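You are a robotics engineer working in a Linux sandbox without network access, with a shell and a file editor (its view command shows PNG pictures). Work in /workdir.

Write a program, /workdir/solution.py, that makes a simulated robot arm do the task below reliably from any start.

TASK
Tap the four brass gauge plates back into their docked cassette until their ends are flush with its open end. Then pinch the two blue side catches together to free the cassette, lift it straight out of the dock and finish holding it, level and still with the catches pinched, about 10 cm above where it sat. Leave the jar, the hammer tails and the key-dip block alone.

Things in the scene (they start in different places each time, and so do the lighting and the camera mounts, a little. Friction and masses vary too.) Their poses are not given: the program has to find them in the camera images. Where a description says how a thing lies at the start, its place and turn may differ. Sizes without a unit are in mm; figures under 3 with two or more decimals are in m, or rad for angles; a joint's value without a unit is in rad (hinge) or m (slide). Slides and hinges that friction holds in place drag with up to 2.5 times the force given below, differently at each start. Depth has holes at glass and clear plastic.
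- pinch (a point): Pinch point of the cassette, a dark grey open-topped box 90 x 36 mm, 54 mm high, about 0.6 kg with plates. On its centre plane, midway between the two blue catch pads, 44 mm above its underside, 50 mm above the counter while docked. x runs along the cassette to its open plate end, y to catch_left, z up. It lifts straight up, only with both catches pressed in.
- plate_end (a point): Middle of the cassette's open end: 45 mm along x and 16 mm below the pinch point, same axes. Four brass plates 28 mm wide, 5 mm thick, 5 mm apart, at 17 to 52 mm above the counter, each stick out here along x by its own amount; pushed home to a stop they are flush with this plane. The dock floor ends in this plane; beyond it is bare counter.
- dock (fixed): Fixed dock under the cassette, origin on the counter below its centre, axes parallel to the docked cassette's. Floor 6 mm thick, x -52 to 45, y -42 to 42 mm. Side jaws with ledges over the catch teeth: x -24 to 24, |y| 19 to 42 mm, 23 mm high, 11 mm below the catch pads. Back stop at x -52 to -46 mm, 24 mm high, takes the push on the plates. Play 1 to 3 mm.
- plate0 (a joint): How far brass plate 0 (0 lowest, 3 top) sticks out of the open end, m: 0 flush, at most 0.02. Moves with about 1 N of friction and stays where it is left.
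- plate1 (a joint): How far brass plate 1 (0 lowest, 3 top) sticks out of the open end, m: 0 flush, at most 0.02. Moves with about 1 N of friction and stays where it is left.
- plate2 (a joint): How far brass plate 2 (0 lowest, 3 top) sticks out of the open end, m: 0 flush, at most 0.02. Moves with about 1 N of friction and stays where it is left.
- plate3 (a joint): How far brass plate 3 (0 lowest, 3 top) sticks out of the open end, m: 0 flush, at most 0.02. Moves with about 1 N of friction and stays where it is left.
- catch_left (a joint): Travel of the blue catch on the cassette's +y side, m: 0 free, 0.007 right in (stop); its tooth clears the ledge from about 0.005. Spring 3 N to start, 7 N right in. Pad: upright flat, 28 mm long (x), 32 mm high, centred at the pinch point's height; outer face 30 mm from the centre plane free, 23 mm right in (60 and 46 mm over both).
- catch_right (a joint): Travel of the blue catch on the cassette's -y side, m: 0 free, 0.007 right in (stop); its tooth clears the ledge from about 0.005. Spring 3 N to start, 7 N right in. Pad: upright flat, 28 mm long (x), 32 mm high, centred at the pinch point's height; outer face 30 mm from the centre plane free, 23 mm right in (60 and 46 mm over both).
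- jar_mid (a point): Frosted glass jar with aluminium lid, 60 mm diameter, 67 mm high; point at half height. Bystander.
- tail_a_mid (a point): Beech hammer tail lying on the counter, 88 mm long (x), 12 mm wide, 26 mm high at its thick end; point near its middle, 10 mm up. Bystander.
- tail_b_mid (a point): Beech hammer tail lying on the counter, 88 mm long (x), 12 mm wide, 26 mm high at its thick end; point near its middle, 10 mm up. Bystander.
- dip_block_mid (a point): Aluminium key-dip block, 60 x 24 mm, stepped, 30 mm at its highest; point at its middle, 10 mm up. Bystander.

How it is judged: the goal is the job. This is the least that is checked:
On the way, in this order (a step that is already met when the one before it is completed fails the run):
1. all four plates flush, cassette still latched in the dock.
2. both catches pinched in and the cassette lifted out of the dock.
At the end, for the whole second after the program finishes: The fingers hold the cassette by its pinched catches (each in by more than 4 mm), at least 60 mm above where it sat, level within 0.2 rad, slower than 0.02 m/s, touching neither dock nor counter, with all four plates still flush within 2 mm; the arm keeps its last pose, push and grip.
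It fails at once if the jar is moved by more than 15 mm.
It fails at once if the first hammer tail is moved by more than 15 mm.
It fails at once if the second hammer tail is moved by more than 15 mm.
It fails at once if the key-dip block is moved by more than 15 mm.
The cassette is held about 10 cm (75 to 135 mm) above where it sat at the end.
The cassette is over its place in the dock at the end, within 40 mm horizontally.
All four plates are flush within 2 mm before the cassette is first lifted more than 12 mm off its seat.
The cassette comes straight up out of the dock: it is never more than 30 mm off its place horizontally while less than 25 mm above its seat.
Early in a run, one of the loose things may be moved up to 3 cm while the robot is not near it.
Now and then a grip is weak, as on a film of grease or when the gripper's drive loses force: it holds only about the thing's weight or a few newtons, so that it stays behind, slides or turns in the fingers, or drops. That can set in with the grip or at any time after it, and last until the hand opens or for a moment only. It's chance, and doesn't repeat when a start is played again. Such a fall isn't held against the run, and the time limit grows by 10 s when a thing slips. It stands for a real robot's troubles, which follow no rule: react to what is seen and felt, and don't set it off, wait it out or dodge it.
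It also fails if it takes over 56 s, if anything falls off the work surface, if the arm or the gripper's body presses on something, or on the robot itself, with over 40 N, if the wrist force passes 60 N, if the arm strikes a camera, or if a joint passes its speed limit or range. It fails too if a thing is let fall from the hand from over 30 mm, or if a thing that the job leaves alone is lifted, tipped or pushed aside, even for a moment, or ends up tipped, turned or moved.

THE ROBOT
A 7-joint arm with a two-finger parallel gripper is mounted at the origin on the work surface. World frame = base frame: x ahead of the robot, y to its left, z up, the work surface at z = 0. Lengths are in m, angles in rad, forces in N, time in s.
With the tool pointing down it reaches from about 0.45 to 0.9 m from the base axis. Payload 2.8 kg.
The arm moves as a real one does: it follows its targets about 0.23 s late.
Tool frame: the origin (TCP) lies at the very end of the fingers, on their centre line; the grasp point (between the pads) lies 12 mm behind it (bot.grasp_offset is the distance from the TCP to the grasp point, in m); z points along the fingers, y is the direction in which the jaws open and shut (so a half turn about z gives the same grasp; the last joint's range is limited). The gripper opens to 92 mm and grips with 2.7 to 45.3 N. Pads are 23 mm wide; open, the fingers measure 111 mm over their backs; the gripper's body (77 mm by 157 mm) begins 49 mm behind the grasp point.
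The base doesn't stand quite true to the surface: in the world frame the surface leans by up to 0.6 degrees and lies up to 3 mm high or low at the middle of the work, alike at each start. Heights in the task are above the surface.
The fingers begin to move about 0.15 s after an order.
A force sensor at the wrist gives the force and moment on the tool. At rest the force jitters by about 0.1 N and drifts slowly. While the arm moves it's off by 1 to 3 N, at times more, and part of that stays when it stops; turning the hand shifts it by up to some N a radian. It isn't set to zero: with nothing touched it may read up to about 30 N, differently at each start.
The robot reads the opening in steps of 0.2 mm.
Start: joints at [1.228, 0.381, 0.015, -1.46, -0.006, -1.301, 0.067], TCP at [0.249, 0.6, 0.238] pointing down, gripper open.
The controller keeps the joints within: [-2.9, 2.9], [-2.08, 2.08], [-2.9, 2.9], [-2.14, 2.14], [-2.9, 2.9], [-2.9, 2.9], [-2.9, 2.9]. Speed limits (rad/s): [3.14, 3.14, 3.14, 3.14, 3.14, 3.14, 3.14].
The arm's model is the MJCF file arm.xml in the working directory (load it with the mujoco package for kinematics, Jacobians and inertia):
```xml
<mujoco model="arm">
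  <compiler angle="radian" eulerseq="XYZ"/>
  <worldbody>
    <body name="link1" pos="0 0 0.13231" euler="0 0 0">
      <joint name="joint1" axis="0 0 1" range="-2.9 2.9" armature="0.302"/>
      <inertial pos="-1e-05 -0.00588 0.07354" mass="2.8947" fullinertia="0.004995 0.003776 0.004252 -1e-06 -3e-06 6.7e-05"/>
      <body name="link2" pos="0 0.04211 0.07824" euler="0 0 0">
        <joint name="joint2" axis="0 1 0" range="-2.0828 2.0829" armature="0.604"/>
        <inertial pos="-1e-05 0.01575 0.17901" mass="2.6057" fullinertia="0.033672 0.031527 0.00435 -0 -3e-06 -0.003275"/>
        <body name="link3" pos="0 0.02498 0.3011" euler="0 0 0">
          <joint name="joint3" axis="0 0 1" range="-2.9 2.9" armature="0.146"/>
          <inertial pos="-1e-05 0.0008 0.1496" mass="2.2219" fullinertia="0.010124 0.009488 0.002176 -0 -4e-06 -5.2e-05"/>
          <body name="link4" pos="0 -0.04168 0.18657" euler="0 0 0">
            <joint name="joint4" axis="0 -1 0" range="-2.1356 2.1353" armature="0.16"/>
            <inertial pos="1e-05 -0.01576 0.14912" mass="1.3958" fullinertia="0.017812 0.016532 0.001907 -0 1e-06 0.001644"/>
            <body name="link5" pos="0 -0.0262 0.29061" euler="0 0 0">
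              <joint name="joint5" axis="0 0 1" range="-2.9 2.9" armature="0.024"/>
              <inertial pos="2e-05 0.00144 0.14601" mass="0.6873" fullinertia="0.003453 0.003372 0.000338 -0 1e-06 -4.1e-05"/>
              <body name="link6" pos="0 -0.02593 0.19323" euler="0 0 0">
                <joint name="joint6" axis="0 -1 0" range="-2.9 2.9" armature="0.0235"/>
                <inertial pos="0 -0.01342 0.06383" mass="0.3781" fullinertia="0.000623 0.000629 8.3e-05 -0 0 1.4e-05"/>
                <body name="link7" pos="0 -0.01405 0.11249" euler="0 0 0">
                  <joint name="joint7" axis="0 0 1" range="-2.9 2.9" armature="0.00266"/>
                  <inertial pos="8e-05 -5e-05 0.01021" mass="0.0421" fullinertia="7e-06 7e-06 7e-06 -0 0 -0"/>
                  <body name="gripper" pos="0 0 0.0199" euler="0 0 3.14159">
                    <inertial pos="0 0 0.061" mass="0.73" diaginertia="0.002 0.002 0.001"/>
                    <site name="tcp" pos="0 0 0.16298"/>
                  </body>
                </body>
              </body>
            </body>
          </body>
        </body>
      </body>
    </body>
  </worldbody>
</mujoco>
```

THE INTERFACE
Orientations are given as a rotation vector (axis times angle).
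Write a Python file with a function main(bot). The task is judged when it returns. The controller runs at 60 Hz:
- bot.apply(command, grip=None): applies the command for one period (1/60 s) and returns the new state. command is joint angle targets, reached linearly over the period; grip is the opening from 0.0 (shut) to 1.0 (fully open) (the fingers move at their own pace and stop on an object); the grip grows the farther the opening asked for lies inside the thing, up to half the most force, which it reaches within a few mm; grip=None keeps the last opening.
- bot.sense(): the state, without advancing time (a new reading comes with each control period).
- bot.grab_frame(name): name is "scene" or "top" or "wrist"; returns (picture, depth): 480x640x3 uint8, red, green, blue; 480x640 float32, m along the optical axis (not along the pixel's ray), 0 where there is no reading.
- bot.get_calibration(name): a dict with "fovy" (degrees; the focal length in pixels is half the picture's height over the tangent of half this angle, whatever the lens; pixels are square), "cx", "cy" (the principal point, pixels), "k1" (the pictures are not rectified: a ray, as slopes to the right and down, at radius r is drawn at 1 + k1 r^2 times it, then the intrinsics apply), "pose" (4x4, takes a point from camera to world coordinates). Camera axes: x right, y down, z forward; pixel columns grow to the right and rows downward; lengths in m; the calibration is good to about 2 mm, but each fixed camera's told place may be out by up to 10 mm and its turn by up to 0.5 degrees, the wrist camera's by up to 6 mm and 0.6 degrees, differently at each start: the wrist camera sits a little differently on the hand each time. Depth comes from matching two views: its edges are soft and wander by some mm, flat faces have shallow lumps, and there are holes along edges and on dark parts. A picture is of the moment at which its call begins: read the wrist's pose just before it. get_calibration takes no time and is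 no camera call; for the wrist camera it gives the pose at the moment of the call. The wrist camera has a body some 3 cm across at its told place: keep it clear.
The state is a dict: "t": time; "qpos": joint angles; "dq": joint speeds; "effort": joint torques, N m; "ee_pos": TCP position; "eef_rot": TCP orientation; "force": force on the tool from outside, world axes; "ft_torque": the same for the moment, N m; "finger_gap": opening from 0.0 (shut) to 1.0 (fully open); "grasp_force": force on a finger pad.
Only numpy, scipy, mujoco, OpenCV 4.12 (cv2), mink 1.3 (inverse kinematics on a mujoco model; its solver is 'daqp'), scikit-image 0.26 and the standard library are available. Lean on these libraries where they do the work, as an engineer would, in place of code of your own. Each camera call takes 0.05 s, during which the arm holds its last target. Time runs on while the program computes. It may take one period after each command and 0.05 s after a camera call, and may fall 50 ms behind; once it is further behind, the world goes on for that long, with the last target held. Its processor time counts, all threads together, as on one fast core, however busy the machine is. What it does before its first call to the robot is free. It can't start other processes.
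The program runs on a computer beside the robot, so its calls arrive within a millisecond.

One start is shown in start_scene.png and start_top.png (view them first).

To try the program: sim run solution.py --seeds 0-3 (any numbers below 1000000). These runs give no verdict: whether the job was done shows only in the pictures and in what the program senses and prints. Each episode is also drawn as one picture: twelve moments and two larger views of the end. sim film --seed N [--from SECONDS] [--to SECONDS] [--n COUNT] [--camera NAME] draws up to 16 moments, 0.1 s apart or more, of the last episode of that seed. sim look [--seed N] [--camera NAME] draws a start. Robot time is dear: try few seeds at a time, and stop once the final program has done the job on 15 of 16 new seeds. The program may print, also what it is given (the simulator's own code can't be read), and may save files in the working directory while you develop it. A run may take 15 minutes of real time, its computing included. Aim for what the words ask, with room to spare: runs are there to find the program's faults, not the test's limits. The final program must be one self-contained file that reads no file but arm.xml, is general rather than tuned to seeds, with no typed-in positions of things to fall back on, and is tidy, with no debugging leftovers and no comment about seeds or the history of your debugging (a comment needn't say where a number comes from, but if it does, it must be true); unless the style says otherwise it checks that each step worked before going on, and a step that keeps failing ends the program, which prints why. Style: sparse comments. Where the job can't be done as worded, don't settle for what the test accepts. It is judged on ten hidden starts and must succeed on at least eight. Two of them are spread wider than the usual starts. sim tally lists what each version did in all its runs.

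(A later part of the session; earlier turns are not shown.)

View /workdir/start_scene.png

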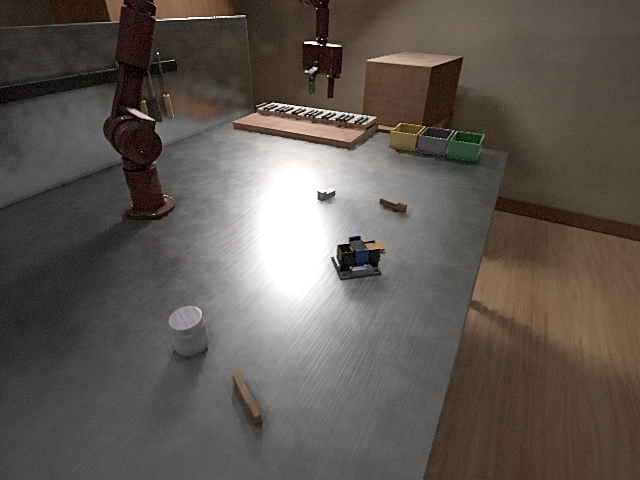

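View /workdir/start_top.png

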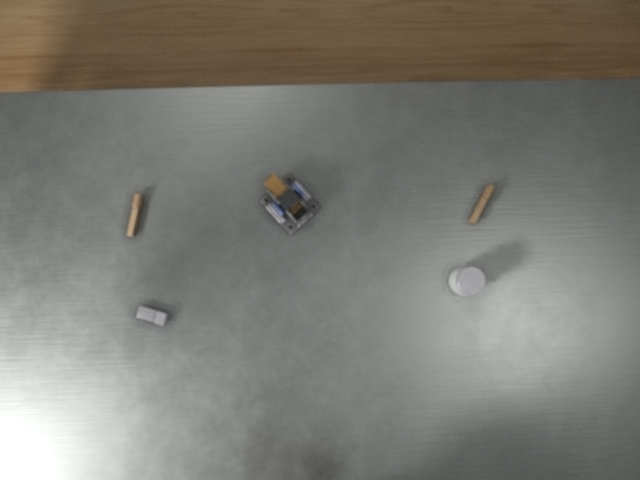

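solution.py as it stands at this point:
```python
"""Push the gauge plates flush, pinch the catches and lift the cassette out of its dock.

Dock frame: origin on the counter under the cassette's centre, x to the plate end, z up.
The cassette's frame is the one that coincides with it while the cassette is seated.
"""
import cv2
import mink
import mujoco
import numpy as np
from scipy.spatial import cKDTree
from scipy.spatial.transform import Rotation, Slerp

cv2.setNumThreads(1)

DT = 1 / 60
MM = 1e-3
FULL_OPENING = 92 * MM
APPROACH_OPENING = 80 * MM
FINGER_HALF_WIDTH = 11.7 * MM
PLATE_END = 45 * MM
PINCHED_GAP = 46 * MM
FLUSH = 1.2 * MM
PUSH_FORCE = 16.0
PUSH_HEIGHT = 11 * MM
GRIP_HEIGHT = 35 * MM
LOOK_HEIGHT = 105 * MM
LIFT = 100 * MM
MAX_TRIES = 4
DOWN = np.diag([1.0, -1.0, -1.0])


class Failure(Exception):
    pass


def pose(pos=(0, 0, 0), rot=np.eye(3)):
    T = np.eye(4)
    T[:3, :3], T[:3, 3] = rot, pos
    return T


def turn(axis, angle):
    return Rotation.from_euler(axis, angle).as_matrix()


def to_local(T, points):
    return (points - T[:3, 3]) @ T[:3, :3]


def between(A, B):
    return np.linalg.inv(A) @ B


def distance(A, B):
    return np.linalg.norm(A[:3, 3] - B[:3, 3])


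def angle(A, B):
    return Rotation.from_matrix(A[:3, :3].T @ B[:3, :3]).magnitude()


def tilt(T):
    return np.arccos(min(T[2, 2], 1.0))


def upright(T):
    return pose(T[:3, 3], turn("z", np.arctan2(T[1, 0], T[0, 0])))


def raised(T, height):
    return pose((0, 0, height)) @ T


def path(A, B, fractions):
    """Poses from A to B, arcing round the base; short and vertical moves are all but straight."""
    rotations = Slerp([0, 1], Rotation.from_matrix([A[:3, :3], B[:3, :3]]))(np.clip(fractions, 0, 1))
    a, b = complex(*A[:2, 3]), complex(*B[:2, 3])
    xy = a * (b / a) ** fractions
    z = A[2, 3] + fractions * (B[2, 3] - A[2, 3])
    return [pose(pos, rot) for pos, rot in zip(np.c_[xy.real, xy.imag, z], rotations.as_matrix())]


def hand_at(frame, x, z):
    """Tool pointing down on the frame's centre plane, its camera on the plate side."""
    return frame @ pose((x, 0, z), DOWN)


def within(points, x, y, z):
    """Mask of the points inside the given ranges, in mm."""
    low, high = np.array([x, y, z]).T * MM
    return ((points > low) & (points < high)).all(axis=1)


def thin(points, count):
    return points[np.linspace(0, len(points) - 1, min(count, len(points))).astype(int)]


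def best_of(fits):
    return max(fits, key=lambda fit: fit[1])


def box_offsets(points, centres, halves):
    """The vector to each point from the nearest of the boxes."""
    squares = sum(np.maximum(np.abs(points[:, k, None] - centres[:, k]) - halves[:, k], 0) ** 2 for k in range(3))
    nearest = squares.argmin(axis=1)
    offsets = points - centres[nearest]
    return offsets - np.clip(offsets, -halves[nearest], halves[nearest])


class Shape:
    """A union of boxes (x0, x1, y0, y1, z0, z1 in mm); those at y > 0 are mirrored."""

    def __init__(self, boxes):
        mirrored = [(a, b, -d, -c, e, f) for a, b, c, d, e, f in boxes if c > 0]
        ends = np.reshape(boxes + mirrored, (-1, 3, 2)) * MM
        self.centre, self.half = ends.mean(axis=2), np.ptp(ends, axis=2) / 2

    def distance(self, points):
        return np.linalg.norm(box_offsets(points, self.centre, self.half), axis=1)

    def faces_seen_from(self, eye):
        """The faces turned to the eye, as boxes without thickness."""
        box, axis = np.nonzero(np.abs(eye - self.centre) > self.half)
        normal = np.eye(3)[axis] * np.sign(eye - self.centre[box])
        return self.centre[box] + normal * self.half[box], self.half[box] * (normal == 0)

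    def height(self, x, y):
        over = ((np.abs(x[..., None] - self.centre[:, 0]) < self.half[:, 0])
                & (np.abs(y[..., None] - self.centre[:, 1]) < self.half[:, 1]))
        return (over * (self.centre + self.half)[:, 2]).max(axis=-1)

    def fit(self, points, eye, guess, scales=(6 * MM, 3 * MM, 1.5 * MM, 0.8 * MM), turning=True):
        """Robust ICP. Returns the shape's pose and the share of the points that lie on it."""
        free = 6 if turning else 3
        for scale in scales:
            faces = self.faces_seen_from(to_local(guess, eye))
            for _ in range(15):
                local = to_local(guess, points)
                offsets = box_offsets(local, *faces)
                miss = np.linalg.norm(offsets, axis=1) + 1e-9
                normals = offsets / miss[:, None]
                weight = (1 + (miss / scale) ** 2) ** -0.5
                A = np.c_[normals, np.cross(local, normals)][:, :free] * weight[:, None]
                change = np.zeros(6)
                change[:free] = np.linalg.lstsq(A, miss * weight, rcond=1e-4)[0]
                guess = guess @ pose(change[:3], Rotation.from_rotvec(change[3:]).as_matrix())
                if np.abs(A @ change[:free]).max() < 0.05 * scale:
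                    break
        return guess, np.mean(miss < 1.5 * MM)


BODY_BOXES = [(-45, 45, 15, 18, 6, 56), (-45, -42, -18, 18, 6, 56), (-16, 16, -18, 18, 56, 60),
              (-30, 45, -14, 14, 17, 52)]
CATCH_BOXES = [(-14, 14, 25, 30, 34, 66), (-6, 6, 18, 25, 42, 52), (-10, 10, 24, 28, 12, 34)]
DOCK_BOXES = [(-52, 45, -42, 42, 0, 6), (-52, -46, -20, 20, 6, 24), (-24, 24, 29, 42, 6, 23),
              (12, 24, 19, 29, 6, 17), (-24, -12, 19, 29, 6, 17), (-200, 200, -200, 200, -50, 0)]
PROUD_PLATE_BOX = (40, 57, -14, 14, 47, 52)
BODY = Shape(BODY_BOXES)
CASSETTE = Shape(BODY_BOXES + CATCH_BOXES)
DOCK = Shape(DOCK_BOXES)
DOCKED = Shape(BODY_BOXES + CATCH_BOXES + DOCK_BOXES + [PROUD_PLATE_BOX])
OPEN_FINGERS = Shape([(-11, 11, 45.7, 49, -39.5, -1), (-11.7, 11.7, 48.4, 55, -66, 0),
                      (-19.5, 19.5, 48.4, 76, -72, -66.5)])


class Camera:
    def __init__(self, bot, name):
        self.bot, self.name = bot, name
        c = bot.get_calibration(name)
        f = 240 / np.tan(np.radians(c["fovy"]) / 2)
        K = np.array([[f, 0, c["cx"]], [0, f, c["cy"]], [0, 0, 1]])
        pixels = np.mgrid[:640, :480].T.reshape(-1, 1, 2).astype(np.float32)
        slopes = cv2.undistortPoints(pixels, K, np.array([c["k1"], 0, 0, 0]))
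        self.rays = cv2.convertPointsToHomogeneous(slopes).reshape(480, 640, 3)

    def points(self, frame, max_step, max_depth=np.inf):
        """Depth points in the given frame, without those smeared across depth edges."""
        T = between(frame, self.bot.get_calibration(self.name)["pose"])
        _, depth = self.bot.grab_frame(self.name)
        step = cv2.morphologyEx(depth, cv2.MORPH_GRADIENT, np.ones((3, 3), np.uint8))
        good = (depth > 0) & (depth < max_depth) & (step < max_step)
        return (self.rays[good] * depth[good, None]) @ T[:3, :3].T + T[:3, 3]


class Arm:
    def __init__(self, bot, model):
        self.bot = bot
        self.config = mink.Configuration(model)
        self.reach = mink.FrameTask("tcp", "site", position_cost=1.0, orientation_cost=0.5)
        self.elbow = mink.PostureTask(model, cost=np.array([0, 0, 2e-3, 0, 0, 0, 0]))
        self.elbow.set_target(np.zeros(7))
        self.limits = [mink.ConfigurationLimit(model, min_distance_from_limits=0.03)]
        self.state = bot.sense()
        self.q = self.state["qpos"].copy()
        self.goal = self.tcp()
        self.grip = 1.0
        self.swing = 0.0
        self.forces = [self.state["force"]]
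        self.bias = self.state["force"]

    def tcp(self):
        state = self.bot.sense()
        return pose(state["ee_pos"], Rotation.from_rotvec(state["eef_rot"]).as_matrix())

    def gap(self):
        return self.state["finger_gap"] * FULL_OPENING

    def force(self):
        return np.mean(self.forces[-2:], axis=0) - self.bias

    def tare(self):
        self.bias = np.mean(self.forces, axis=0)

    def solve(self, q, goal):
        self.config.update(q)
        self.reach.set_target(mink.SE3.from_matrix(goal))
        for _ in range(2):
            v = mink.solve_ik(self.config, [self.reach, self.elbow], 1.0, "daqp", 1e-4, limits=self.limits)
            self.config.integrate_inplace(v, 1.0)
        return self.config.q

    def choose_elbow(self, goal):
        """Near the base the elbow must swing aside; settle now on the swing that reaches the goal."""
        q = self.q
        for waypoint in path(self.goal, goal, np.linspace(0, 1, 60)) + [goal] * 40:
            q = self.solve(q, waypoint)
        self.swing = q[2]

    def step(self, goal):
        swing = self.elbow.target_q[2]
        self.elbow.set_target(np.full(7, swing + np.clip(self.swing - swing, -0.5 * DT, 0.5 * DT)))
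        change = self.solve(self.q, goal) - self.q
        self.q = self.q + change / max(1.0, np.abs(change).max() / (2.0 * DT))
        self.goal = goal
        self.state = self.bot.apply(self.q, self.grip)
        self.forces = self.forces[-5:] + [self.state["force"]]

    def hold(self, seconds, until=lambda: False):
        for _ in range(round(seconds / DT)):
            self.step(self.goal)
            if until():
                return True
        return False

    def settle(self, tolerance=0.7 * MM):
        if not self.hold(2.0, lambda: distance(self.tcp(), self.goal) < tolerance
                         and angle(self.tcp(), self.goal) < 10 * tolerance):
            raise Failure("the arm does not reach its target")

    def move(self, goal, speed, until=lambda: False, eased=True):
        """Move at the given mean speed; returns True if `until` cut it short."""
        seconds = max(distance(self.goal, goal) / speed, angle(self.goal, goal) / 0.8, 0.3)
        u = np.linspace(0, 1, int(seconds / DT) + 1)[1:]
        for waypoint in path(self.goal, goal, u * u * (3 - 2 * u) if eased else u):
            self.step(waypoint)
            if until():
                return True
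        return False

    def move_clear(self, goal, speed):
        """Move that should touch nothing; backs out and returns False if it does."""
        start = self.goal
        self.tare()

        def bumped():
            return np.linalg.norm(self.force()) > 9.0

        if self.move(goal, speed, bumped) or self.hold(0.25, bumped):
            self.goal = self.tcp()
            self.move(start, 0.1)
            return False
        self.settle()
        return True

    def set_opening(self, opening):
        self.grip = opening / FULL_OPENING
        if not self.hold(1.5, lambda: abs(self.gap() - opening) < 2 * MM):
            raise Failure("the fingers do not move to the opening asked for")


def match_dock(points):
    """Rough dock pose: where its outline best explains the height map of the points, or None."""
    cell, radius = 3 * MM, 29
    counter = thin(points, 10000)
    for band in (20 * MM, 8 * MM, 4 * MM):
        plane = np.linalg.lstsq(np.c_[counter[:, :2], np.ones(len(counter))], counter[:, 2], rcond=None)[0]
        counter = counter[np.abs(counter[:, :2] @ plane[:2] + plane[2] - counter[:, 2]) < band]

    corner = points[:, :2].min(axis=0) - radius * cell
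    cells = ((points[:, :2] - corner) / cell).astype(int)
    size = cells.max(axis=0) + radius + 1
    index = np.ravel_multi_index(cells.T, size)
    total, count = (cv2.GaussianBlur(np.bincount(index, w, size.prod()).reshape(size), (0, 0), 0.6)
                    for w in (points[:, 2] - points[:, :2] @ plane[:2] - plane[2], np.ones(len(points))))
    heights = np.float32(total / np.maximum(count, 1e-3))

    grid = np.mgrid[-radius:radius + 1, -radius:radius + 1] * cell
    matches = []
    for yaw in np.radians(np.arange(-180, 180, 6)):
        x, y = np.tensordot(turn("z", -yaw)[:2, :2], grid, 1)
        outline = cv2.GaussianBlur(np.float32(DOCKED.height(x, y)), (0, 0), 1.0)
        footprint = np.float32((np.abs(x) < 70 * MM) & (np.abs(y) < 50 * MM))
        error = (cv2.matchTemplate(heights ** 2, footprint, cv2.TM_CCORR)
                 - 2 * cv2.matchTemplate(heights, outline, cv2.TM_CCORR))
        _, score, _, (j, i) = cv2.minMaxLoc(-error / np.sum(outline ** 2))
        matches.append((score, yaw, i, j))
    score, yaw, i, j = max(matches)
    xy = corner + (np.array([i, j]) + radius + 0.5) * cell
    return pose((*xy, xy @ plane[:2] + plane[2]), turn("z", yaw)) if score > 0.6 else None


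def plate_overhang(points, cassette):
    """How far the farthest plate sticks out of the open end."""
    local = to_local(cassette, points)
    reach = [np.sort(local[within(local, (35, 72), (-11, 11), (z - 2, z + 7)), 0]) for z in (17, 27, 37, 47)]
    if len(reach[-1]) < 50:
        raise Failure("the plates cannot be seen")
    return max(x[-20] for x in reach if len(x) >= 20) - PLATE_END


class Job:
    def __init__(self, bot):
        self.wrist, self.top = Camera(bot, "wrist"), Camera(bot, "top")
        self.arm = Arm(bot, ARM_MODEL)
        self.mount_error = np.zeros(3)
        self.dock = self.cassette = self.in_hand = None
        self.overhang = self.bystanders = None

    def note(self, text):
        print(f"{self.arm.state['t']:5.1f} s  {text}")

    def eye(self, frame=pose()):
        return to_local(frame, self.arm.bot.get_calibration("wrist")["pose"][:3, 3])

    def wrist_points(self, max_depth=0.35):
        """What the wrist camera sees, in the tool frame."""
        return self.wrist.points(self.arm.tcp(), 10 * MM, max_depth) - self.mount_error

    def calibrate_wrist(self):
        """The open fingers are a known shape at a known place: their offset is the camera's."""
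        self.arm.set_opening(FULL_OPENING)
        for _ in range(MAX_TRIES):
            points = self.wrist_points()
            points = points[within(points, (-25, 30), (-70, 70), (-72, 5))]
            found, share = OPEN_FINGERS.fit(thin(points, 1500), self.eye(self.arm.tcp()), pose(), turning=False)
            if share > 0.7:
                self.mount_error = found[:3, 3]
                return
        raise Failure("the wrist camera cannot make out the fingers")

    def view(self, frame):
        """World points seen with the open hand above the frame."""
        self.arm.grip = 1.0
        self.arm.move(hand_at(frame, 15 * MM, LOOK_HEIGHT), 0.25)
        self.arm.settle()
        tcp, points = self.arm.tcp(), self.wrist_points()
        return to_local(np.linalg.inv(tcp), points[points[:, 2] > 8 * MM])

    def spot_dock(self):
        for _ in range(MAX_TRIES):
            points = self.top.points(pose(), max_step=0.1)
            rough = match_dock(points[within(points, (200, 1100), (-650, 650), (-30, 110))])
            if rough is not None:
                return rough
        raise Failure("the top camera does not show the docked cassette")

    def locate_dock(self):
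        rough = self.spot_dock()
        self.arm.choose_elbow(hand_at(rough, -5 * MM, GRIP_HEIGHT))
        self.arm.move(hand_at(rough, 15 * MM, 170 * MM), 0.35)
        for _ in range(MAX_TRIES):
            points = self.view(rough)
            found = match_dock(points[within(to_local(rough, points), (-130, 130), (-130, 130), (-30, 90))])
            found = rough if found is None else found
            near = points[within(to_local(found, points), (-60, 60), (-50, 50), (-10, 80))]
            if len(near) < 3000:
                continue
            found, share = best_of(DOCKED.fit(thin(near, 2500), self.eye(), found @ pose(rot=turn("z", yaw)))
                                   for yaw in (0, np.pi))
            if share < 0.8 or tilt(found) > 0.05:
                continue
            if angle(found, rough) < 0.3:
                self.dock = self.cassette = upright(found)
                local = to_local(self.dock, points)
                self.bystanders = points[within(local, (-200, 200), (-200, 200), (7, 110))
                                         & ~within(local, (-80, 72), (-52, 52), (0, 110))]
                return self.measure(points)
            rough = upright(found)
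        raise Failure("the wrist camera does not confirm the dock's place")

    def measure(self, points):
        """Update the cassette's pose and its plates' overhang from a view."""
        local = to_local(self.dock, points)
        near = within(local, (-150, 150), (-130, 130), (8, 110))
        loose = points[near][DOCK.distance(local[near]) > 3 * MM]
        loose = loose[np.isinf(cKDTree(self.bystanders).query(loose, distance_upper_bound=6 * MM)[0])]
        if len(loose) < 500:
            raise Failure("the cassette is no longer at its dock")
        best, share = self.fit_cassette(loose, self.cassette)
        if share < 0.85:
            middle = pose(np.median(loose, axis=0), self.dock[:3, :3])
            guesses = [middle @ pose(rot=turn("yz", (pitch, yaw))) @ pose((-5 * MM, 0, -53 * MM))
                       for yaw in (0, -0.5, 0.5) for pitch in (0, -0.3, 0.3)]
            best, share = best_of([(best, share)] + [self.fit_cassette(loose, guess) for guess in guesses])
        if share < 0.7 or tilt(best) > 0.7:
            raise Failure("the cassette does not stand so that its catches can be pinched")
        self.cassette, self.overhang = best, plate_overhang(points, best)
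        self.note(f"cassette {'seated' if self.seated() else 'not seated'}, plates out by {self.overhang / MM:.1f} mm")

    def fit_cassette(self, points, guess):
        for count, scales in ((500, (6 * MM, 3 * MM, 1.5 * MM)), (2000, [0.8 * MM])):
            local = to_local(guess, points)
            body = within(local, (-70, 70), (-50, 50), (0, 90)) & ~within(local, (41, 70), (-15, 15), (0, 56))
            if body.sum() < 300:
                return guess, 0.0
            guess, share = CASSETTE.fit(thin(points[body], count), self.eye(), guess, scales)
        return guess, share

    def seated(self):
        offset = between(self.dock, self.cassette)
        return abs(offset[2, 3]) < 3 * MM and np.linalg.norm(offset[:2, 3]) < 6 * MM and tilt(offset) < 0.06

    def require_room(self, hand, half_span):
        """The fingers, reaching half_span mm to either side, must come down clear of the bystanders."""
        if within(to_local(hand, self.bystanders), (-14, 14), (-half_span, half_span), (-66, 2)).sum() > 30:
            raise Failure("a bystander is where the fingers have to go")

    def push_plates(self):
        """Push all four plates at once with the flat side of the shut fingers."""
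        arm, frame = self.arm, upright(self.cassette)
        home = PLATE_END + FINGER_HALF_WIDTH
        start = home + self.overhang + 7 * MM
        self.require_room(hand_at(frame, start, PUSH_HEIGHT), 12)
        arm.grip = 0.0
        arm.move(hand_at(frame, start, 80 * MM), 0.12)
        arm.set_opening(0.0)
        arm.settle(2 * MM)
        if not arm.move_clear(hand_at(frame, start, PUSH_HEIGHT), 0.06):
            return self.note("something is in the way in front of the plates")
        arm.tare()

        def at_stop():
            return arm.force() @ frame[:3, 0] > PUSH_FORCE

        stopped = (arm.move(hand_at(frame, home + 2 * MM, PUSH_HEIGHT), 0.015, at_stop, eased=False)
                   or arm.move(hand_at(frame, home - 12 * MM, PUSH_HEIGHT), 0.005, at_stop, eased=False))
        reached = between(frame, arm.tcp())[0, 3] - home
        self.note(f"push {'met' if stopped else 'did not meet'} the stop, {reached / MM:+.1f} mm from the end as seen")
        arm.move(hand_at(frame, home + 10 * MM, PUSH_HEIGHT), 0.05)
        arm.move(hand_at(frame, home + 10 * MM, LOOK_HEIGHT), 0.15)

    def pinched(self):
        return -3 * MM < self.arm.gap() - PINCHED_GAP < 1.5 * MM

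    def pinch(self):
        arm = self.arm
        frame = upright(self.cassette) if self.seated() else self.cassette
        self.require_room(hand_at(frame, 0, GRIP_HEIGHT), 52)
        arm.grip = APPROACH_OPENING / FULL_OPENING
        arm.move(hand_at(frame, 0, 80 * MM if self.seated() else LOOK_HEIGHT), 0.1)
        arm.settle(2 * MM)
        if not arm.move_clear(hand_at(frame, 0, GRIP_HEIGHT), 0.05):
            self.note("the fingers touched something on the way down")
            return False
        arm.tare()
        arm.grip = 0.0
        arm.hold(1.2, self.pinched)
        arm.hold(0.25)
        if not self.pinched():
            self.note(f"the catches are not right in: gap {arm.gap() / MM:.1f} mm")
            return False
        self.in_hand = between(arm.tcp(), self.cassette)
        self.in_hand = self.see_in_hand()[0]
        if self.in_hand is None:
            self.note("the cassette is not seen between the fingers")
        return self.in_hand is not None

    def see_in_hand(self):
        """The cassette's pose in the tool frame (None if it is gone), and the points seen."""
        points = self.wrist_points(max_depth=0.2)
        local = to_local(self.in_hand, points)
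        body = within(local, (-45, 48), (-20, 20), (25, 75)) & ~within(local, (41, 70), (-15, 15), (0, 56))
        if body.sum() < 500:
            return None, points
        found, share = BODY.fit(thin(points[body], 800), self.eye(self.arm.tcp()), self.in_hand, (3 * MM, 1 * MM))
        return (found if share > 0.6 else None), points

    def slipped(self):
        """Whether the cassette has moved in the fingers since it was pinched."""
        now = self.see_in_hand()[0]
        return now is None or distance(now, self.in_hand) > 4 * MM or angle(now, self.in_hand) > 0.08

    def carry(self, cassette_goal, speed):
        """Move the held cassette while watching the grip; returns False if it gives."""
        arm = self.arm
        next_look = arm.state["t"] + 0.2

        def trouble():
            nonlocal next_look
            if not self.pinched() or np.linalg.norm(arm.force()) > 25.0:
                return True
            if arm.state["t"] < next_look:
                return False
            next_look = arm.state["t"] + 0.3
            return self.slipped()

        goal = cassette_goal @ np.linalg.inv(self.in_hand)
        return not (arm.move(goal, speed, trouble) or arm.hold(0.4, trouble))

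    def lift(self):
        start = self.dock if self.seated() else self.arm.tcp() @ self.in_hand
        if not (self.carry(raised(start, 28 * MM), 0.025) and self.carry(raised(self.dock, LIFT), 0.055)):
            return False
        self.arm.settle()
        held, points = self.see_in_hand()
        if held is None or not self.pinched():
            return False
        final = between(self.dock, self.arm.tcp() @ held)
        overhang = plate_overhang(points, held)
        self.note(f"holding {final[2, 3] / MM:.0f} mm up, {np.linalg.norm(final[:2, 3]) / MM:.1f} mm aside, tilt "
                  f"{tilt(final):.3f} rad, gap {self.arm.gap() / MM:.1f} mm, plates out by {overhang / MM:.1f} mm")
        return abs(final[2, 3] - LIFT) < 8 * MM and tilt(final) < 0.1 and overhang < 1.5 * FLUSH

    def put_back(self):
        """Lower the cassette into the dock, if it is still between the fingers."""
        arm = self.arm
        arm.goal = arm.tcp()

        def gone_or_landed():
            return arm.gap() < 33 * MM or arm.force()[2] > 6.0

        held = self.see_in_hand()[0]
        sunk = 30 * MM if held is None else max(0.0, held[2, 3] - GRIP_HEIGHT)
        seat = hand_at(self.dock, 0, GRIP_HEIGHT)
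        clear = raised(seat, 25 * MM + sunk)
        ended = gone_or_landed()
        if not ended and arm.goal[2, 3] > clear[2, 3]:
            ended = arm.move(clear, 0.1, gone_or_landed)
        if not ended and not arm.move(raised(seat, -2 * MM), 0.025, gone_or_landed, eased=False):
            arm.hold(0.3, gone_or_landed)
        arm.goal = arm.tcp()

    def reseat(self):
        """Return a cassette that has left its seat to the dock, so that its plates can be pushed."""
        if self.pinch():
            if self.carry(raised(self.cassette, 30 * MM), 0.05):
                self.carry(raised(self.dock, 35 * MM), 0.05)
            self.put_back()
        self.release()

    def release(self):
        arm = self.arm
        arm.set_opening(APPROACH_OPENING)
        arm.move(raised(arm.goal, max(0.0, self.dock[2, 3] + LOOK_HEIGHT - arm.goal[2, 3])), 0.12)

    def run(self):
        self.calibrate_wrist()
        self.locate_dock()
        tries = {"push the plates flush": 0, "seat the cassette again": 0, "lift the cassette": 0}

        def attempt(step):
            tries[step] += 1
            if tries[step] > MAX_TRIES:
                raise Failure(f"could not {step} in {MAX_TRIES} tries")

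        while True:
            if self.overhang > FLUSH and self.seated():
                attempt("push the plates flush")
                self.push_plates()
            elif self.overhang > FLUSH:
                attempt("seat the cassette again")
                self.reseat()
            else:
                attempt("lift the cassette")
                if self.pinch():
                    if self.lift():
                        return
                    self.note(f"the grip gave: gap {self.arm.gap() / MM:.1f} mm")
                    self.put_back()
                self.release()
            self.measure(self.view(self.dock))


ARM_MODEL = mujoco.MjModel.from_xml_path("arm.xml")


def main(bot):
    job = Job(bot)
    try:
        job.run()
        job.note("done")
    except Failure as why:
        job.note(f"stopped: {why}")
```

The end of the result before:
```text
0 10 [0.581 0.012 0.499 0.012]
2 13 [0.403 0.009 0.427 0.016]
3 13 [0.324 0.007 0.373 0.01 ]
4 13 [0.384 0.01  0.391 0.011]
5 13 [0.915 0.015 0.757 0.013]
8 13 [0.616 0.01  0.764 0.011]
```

```bash
cd /workdir; python - <<'E'
s=open('solution.py').read()
def rep(a,b):
    global s
    assert a in s,a
    s=s.replace(a,b)
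rep("home - 12 * MM","home - 18 * MM")
rep("if not self.hold(1.5, lambda: abs","if not self.hold(2.5, lambda: abs")
rep('''    def slipped(self):
        """Whether the cassette has moved in the fingers since it was pinched."""
        now = self.see_in_hand()[0]
        return now is None or distance(now, self.in_hand) > 4 * MM or angle(now, self.in_hand) > 0.08
''','''    def slipped(self, held):
        return held is None or distance(held, self.in_hand) > 2.5 * MM or angle(held, self.in_hand) > 0.06
''')
rep("return self.slipped()","return self.slipped(self.see_in_hand()[0])")
rep("        if held is None or not self.pinched():","        if self.slipped(held) or not self.pinched():")
rep('''            return self.note("something is in the way in front of the plates")
''','''            self.note("something is in the way in front of the plates")
            return
''')
rep('''                return self.measure(points)
''','''                self.measure(points)
                return
''')
rep('''        return to_local(np.linalg.inv(tcp), points[points[:, 2] > 8 * MM])''','''        beyond_fingers = points[points[:, 2] > 8 * MM]
        return beyond_fingers @ tcp[:3, :3].T + tcp[:3, 3]''')
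rep('''        return not (arm.move(goal''','''        return not (arm.move(goal''')
open('solution.py','w').write(s)
E
sim run solution.py --seeds 100-103; sim run solution.py --seeds 104-107
```

```text
seed 100: ran (19.73 s, 0.43 s of it while the program computed)
  peaks (forces smoothed over 0.04 s; joint_speed as a share of its limit): {'wrist_N': 19.09, 'joint_speed': 0.26}
  printed:
      3.7 s  cassette seated, plates out by 12.7 mm
      9.8 s  push met the stop, -1.6 mm from the end as seen
     12.0 s  cassette seated, plates out by 0.2 mm
     18.4 s  holding 100 mm up, 0.0 mm aside, tilt 0.003 rad, gap 45.1 mm, plates out by 0.4 mm
     18.4 s  done
seed 101: ran (19.42 s, 0.43 s of it while the program computed)
  peaks (forces smoothed over 0.04 s; joint_speed as a share of its limit): {'wrist_N': 18.25, 'joint_speed': 0.27}
  printed:
      3.4 s  cassette seated, plates out by 16.6 mm
      9.8 s  push met the stop, -1.5 mm from the end as seen
     11.6 s  cassette seated, plates out by -0.2 mm
     18.1 s  holding 100 mm up, 0.4 mm aside, tilt 0.005 rad, gap 45.1 mm, plates out by 0.1 mm
     18.1 s  done
seed 102: ran (19.04 s, 0.44 s of it while the program computed)
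  peaks (forces smoothed over 0.04 s; joint_speed as a share of its limit): {'wrist_N': 19.3, 'joint_speed': 0.27}
  printed:
      3.4 s  cassette seated, plates out by 10.8 mm
      9.4 s  push met the stop, -1.8 mm from the end as seen
     11.3 s  cassette seated, plates out by -0.2 mm
     17.7 s  holding 100 mm up, 0.7 mm aside, tilt 0.004 rad, gap 45.1 mm, plates out by 0.4 mm
     17.7 s  done
seed 103: ran (18.72 s, 0.42 s of it while the program computed)
  peaks (forces smoothed over 0.04 s; joint_speed as a share of its limit): {'wrist_N': 19.2, 'joint_speed': 0.28}
  printed:
      3.5 s  cassette seated, plates out by 5.5 mm
      9.1 s  push met the stop, -1.4 mm from the end as seen
     10.9 s  cassette seated, plates out by -0.4 mm
     17.4 s  holding 100 mm up, 0.7 mm aside, tilt 0.011 rad, gap 44.8 mm, plates out by -0.1 mm
     17.4 s  done
seed 100 drawn, picture: /workdir/pics/film_24_100.png
seed 101 drawn, picture: /workdir/pics/film_24_101.png
seed 102 drawn, picture: /workdir/pics/film_24_102.png
seed 103 drawn, picture: /workdir/pics/film_24_103.png
4 run
seed 104: ran (19.24 s, 0.42 s of it while the program computed)
  peaks (forces smoothed over 0.04 s; joint_speed as a share of its limit): {'wrist_N': 18.97, 'joint_speed': 0.26}
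  printed:
      3.1 s  cassette seated, plates out by 15.2 mm
      9.5 s  push met the stop, -2.1 mm from the end as seen
     11.4 s  cassette seated, plates out by -0.2 mm
     17.9 s  holding 100 mm up, 0.1 mm aside, tilt 0.004 rad, gap 44.8 mm, plates out by 0.1 mm
     17.9 s  done
seed 105: ran (18.7 s, 0.42 s of it while the program computed)
  peaks (forces smoothed over 0.04 s; joint_speed as a share of its limit): {'wrist_N': 18.65, 'joint_speed': 0.25}
  printed:
      3.0 s  cassette seated, plates out by 13.8 mm
      9.0 s  push met the stop, -1.7 mm from the end as seen
     11.0 s  cassette seated, plates out by 0.1 mm
     17.4 s  holding 100 mm up, 0.7 mm aside, tilt 0.008 rad, gap 44.8 mm, plates out by 0.2 mm
     17.4 s  done
seed 106: ran (19.25 s, 0.42 s of it while the program computed)
  peaks (forces smoothed over 0.04 s; joint_speed as a share of its limit): {'wrist_N': 18.77, 'joint_speed': 0.27}
  printed:
      3.3 s  cassette seated, plates out by 16.0 mm
      9.7 s  push met the stop, -2.0 mm from the end as seen
     11.5 s  cassette seated, plates out by 0.0 mm
     17.9 s  holding 100 mm up, 0.3 mm aside, tilt 0.003 rad, gap 45.1 mm, plates out by 0.3 mm
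     17.9 s  done
seed 107: ran (18.95 s, 0.4 s of it while the program computed)
  peaks (forces smoothed over 0.04 s; joint_speed as a share of its limit): {'wrist_N': 18.49, 'joint_speed': 0.26}
  printed:
      3.0 s  cassette seated, plates out by 15.7 mm
      9.4 s  push met the stop, -2.6 mm from the end as seen
     11.2 s  cassette seated, plates out by -0.2 mm
     17.6 s  holding 100 mm up, 0.4 mm aside, tilt 0.002 rad, gap 45.1 mm, plates out by 0.3 mm
     17.6 s  done
seed 104 drawn, picture: /workdir/pics/film_28_104.png
seed 105 drawn, picture: /workdir/pics/film_28_105.png
seed 106 drawn, picture: /workdir/pics/film_28_106.png
seed 107 drawn, picture: /workdir/pics/film_28_107.png
4 run
```

```bash
cd /workdir; sim run solution.py --seeds 108-111; sim run solution.py --seeds 112-115; python -c "
import cv2,glob
ims=[cv2.imread(glob.glob(f'pics/film_*_{s}.png')[0]) for s in range(100,116)]
t=[cv2.putText(cv2.resize(i[675:,:600],(480,360)),str(s),(400,25),0,.8,(0,255,255),2) for i,s in zip(ims,range(100,116))]
cv2.imwrite('z.png',cv2.vconcat([cv2.hconcat(t[k:k+4]) for k in range(0,16,4)]))
t=[cv2.hconcat([i[:225,:300],i[450:675,900:]])for i in ims]
cv2.imwrite('z2.png',cv2.vconcat([cv2.hconcat(t[k:k+3]+[t[0]*0]*(3-len(t[k:k+3]))) for k in range(0,16,3)]))"
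```

View /workdir/z.png

View /workdir/z2.png

```text
seed 108: ran (19.32 s, 0.42 s of it while the program computed)
  peaks (forces smoothed over 0.04 s; joint_speed as a share of its limit): {'wrist_N': 19.27, 'joint_speed': 0.27}
  printed:
      3.2 s  cassette seated, plates out by 15.4 mm
      9.8 s  push met the stop, -2.3 mm from the end as seen
     11.6 s  cassette seated, plates out by 0.1 mm
     18.0 s  holding 100 mm up, 0.3 mm aside, tilt 0.000 rad, gap 45.1 mm, plates out by 0.3 mm
     18.0 s  done
seed 109: ran (19.82 s, 0.42 s of it while the program computed)
  peaks (forces smoothed over 0.04 s; joint_speed as a share of its limit): {'wrist_N': 18.79, 'joint_speed': 0.22}
  printed:
      3.4 s  cassette seated, plates out by 15.9 mm
     10.3 s  push met the stop, -2.5 mm from the end as seen
     12.1 s  cassette seated, plates out by 0.2 mm
     18.5 s  holding 100 mm up, 0.2 mm aside, tilt 0.004 rad, gap 45.1 mm, plates out by 0.3 mm
     18.5 s  done
seed 110: ran (19.8 s, 0.42 s of it while the program computed)
  peaks (forces smoothed over 0.04 s; joint_speed as a share of its limit): {'wrist_N': 19.31, 'joint_speed': 0.27}
  printed:
      3.3 s  cassette seated, plates out by 16.7 mm
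     10.1 s  push met the stop, -2.8 mm from the end as seen
     12.0 s  cassette seated, plates out by -0.1 mm
     18.4 s  holding 100 mm up, 0.1 mm aside, tilt 0.002 rad, gap 45.1 mm, plates out by 0.2 mm
     18.4 s  done
seed 111: ran (19.67 s, 0.42 s of it while the program computed)
  peaks (forces smoothed over 0.04 s; joint_speed as a share of its limit): {'wrist_N': 20.38, 'joint_speed': 0.28}
  printed:
      3.6 s  cassette seated, plates out by 10.3 mm
     10.1 s  push met the stop, -2.6 mm from the end as seen
     12.0 s  cassette seated, plates out by 0.1 mm
     18.3 s  holding 100 mm up, 0.3 mm aside, tilt 0.001 rad, gap 44.8 mm, plates out by 0.3 mm
     18.3 s  done
seed 108 drawn, picture: /workdir/pics/film_32_108.png
seed 109 drawn, picture: /workdir/pics/film_32_109.png
seed 110 drawn, picture: /workdir/pics/film_32_110.png
seed 111 drawn, picture: /workdir/pics/film_32_111.png
4 run
seed 112: ran (20.42 s, 0.41 s of it while the program computed)
  peaks (forces smoothed over 0.04 s; joint_speed as a share of its limit): {'wrist_N': 18.96, 'joint_speed': 0.2}
  printed:
      3.9 s  cassette seated, plates out by 11.4 mm
     10.9 s  push met the stop, -2.5 mm from the end as seen
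     12.7 s  cassette seated, plates out by 0.3 mm
     19.1 s  holding 100 mm up, 0.1 mm aside, tilt 0.002 rad, gap 44.8 mm, plates out by 0.3 mm
     19.1 s  done
seed 113: ran (19.71 s, 0.41 s of it while the program computed)
  peaks (forces smoothed over 0.04 s; joint_speed as a share of its limit): {'wrist_N': 17.88, 'joint_speed': 0.27}
  printed:
      3.3 s  cassette seated, plates out by 17.7 mm
     10.1 s  push met the stop, -1.8 mm from the end as seen
     11.9 s  cassette seated, plates out by 0.4 mm
     18.4 s  holding 100 mm up, 0.3 mm aside, tilt 0.004 rad, gap 45.1 mm, plates out by 0.3 mm
     18.4 s  done
seed 114: ran (20.22 s, 0.41 s of it while the program computed)
  peaks (forces smoothed over 0.04 s; joint_speed as a share of its limit): {'wrist_N': 18.28, 'joint_speed': 0.29}
  printed:
      3.8 s  cassette seated, plates out by 14.4 mm
     10.7 s  push met the stop, -3.2 mm from the end as seen
     12.5 s  cassette seated, plates out by 0.0 mm
     18.9 s  holding 100 mm up, 0.3 mm aside, tilt 0.000 rad, gap 45.1 mm, plates out by 0.1 mm
     18.9 s  done
seed 115: ran (19.66 s, 0.42 s of it while the program computed)
  peaks (forces smoothed over 0.04 s; joint_speed as a share of its limit): {'wrist_N': 19.62, 'joint_speed': 0.22}
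  printed:
      3.2 s  cassette seated, plates out by 16.3 mm
     10.1 s  push met the stop, -3.1 mm from the end as seen
     11.9 s  cassette seated, plates out by 0.2 mm
     18.3 s  holding 100 mm up, 0.2 mm aside, tilt 0.005 rad, gap 45.1 mm, plates out by 0.3 mm
     18.3 s  done
seed 112 drawn, picture: /workdir/pics/film_36_112.png
seed 113 drawn, picture: /workdir/pics/film_36_113.png
seed 114 drawn, picture: /workdir/pics/film_36_114.png
seed 115 drawn, picture: /workdir/pics/film_36_115.png
4 run
```

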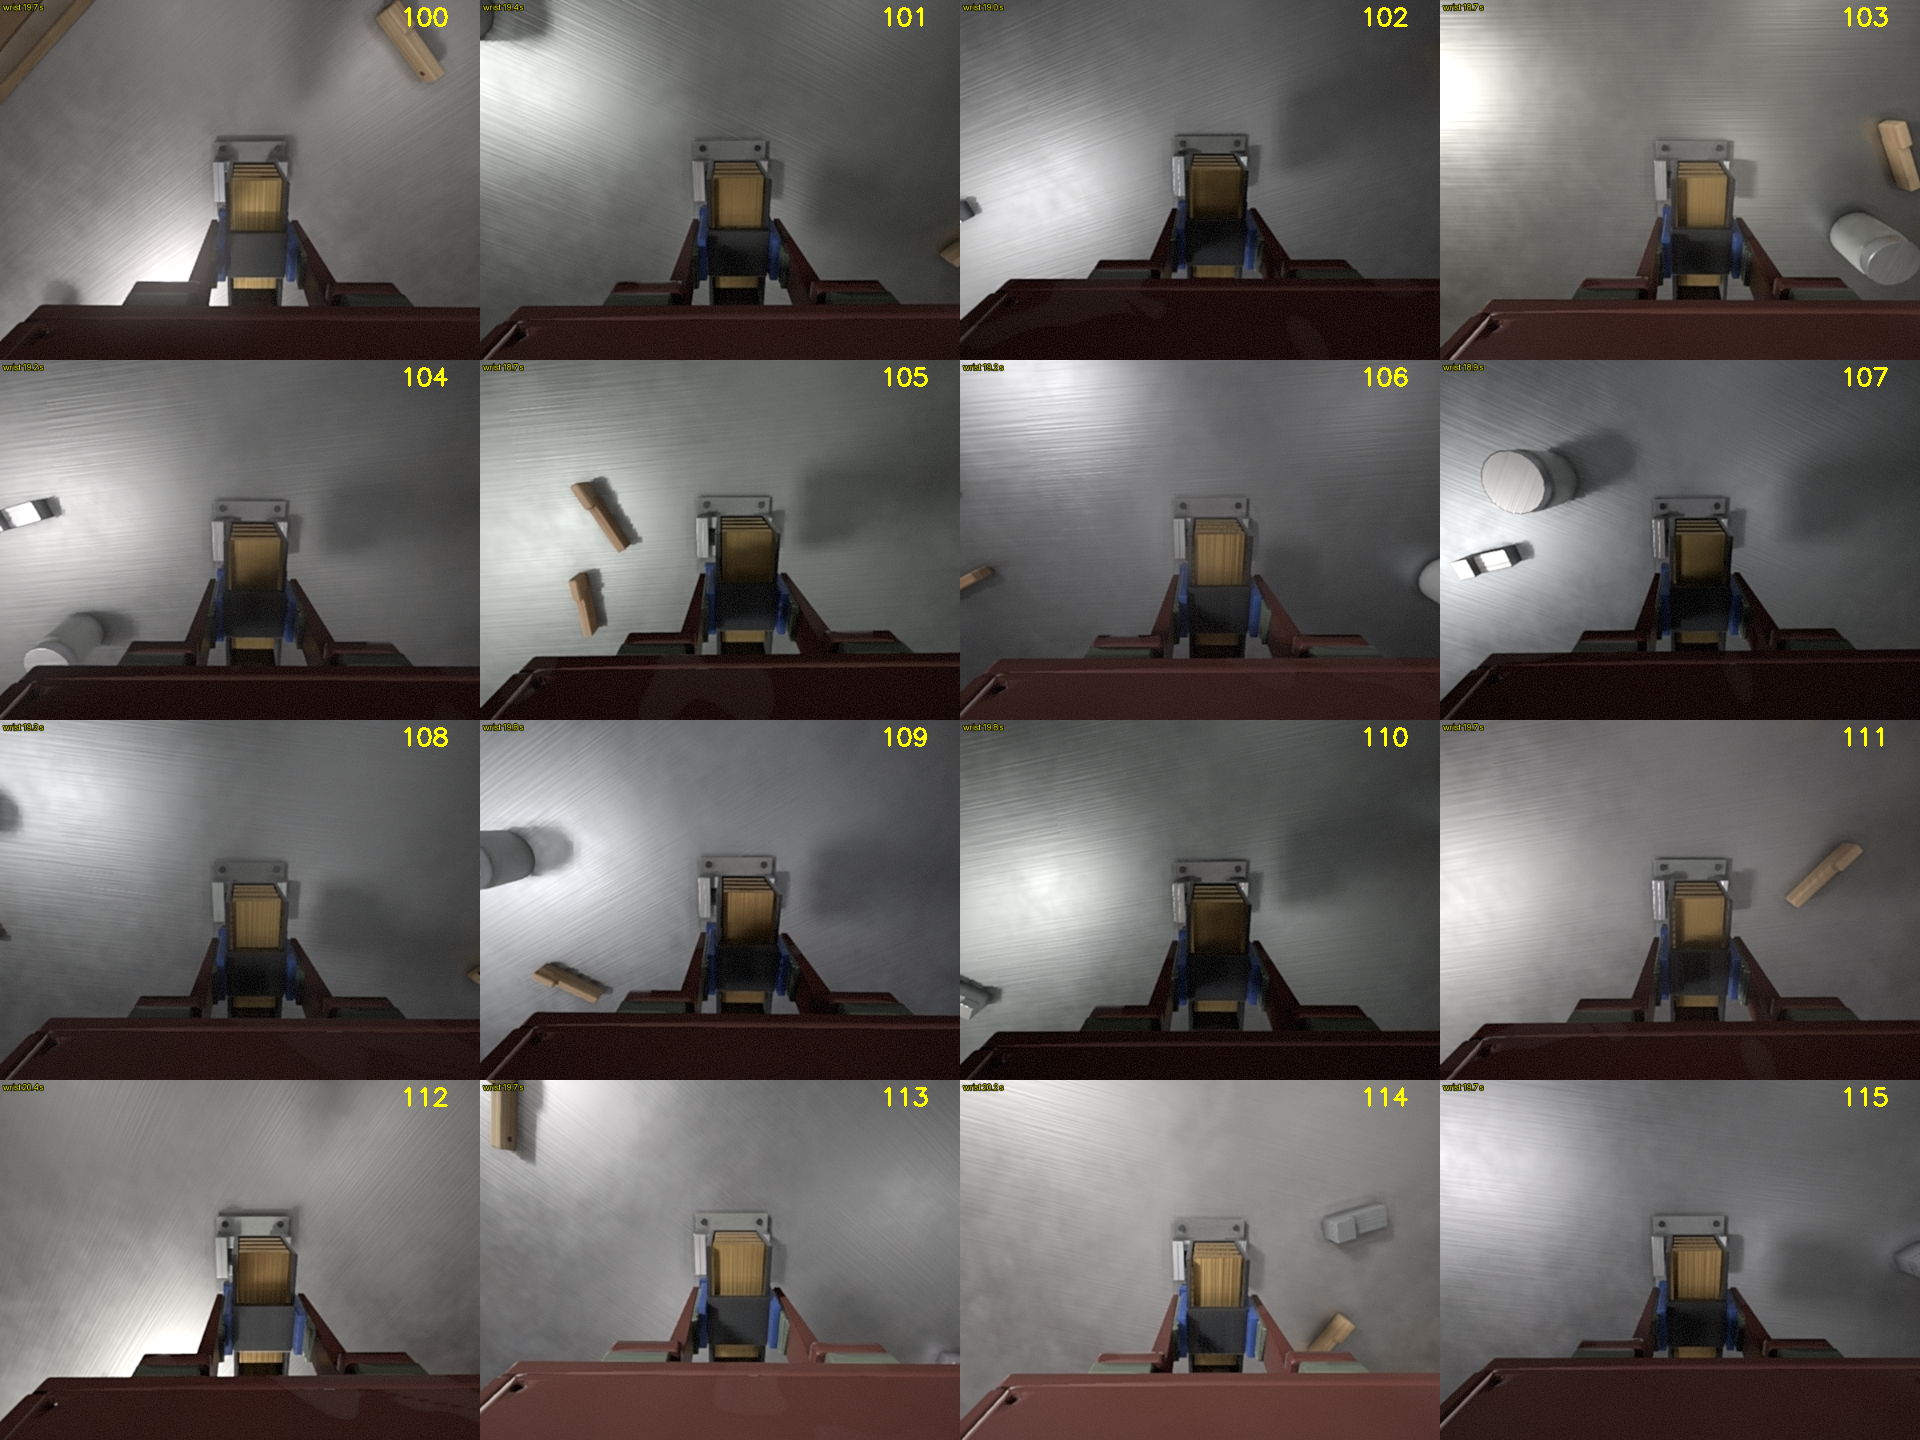

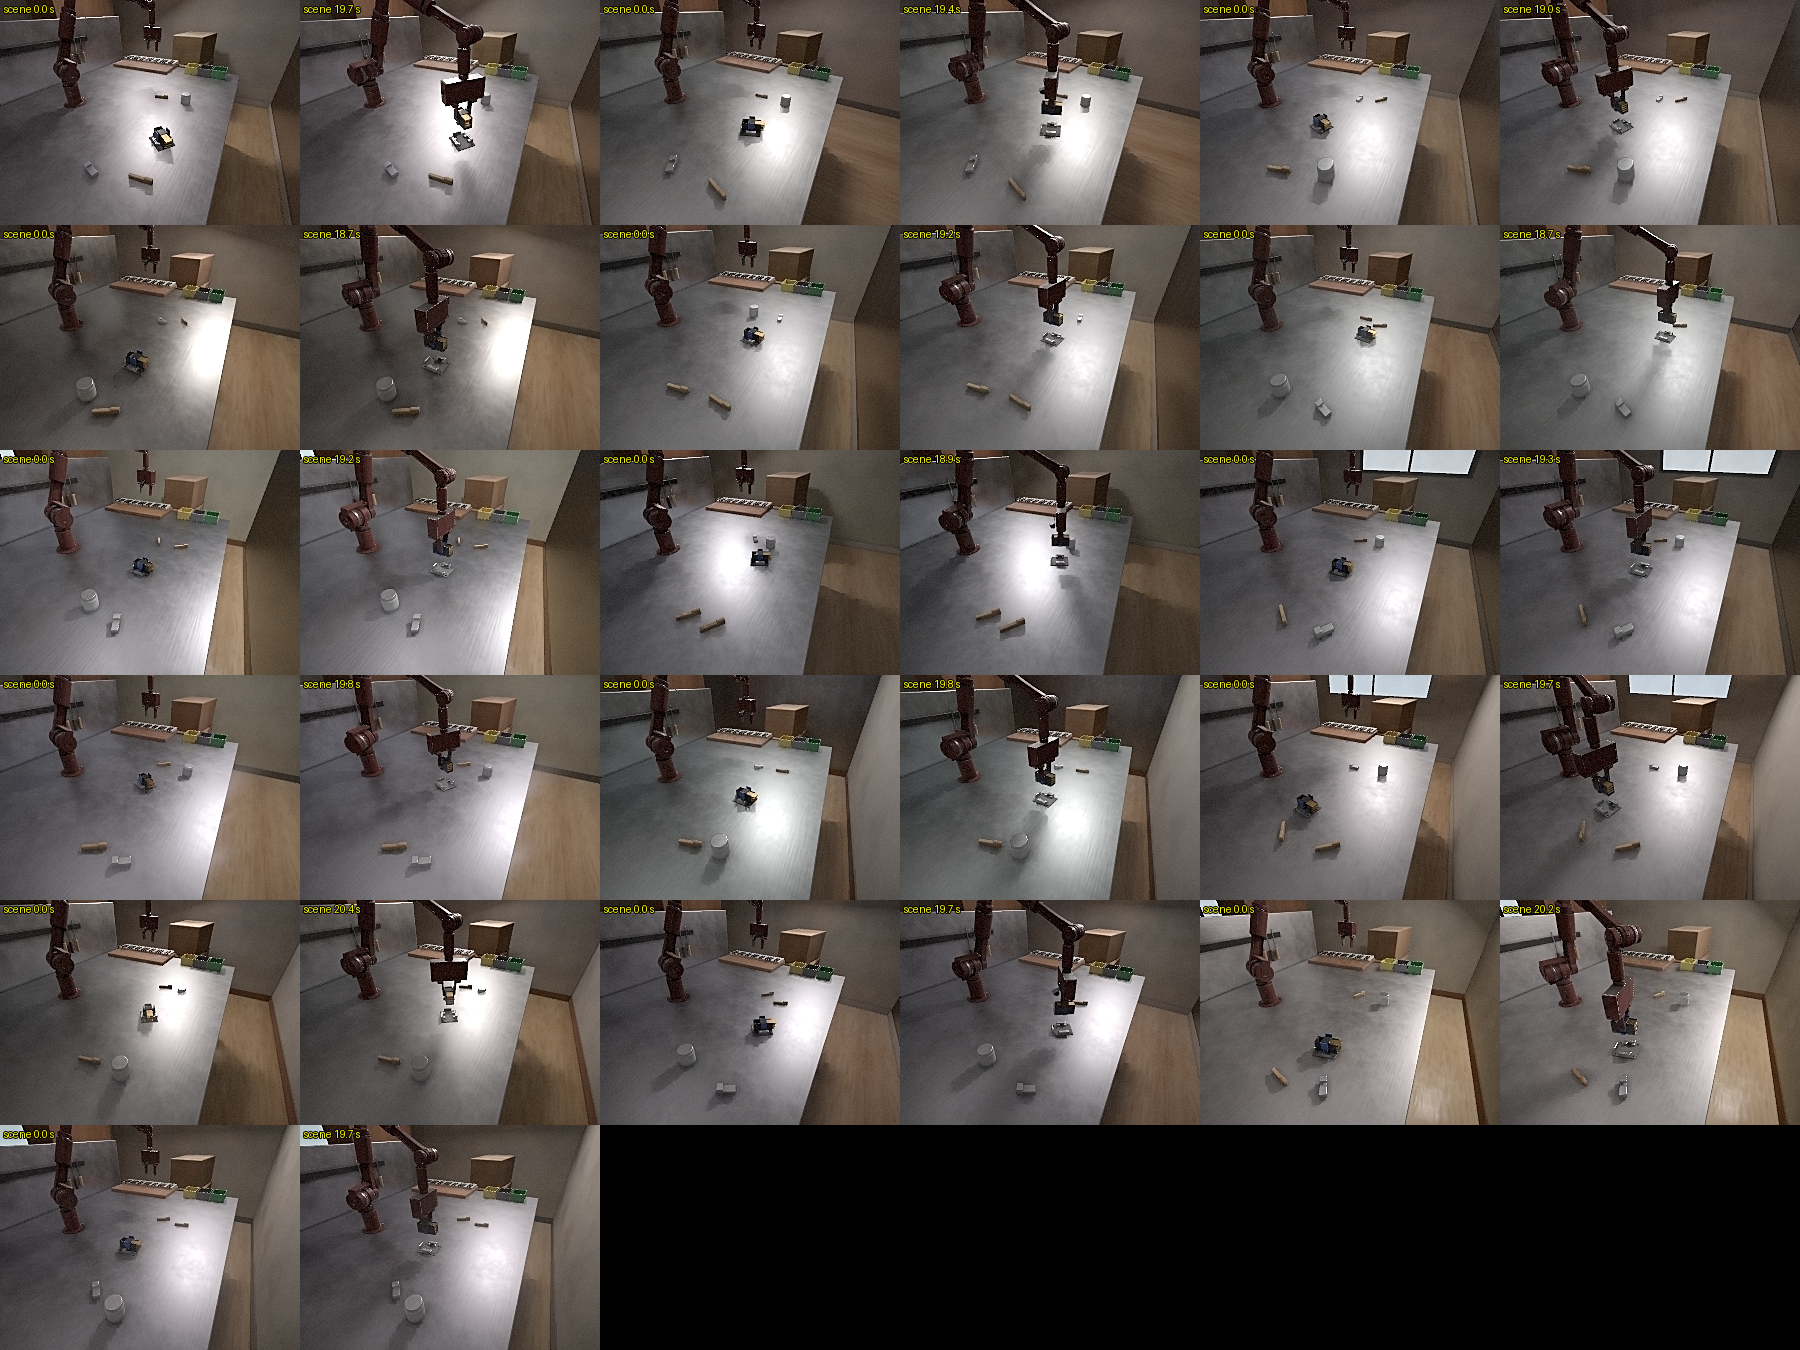

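```bash
cd /workdir; sim tally; grep -n "#\|print\|open(" solution.py; rm -rf dev z.png z2.png __pycache__; ls
```

```text
versions 1-1: 1 runs
version 2, dev/probe1.py: 1 runs, on seeds 2; peak wrist force 1 N, highest fall 0 mm, largest shift of a thing to be left alone 0 mm
version 3, dev/run.py: 2 runs, on seeds 0-1; peak wrist force 19 N, highest fall 0 mm, largest shift of a thing to be left alone 0 mm
version 4, dev/run.py: 1 runs, on seeds 0; peak wrist force 1 N, highest fall 0 mm, largest shift of a thing to be left alone 0 mm
version 5, dev/run.py: 4 runs, on seeds 0,3-5; peak wrist force 21 N, highest fall 0 mm, largest shift of a thing to be left alone 0 mm
version 6, dev/fa.py: 1 runs, on seeds 6; peak wrist force 19 N, highest fall 0 mm, largest shift of a thing to be left alone 0 mm
version 7, dev/fb.py: 1 runs, on seeds 7; peak wrist force 20 N, highest fall 0 mm, largest shift of a thing to be left alone 0 mm
version 8, dev/fc.py: 1 runs, on seeds 8; peak wrist force 18 N, highest fall 0 mm, largest shift of a thing to be left alone 0 mm
version 9, dev/fa.py: 2 runs, on seeds 9-10; peak wrist force 19 N, highest fall 60 mm, largest shift of a thing to be left alone 0 mm
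version 10, dev/fb.py: 1 runs, on seeds 11; peak wrist force 20 N, highest fall 20 mm, largest shift of a thing to be left alone 0 mm
version 11, solution.py: 4 runs, on seeds 3,12-14; peak wrist force 21 N, highest fall 0 mm, largest shift of a thing to be left alone 0 mm
version 12, dev/fd.py: 1 runs, on seeds 15; peak wrist force 19 N, highest fall 6 mm, largest shift of a thing to be left alone 0 mm
version 13, solution.py as it stands: 16 runs, on seeds 100-115; peak wrist force 20 N, highest fall 0 mm, largest shift of a thing to be left alone 0 mm
302:        footprint = np.float32((np.abs(x) < 70 * MM) & (np.abs(y) < 50 * MM))
303:        error = (cv2.matchTemplate(heights ** 2, footprint, cv2.TM_CCORR)
330:        print(f"{self.arm.state['t']:5.1f} s  {text}")
arm.xml
pics
solution.py
start_scene.png
start_top.png
```

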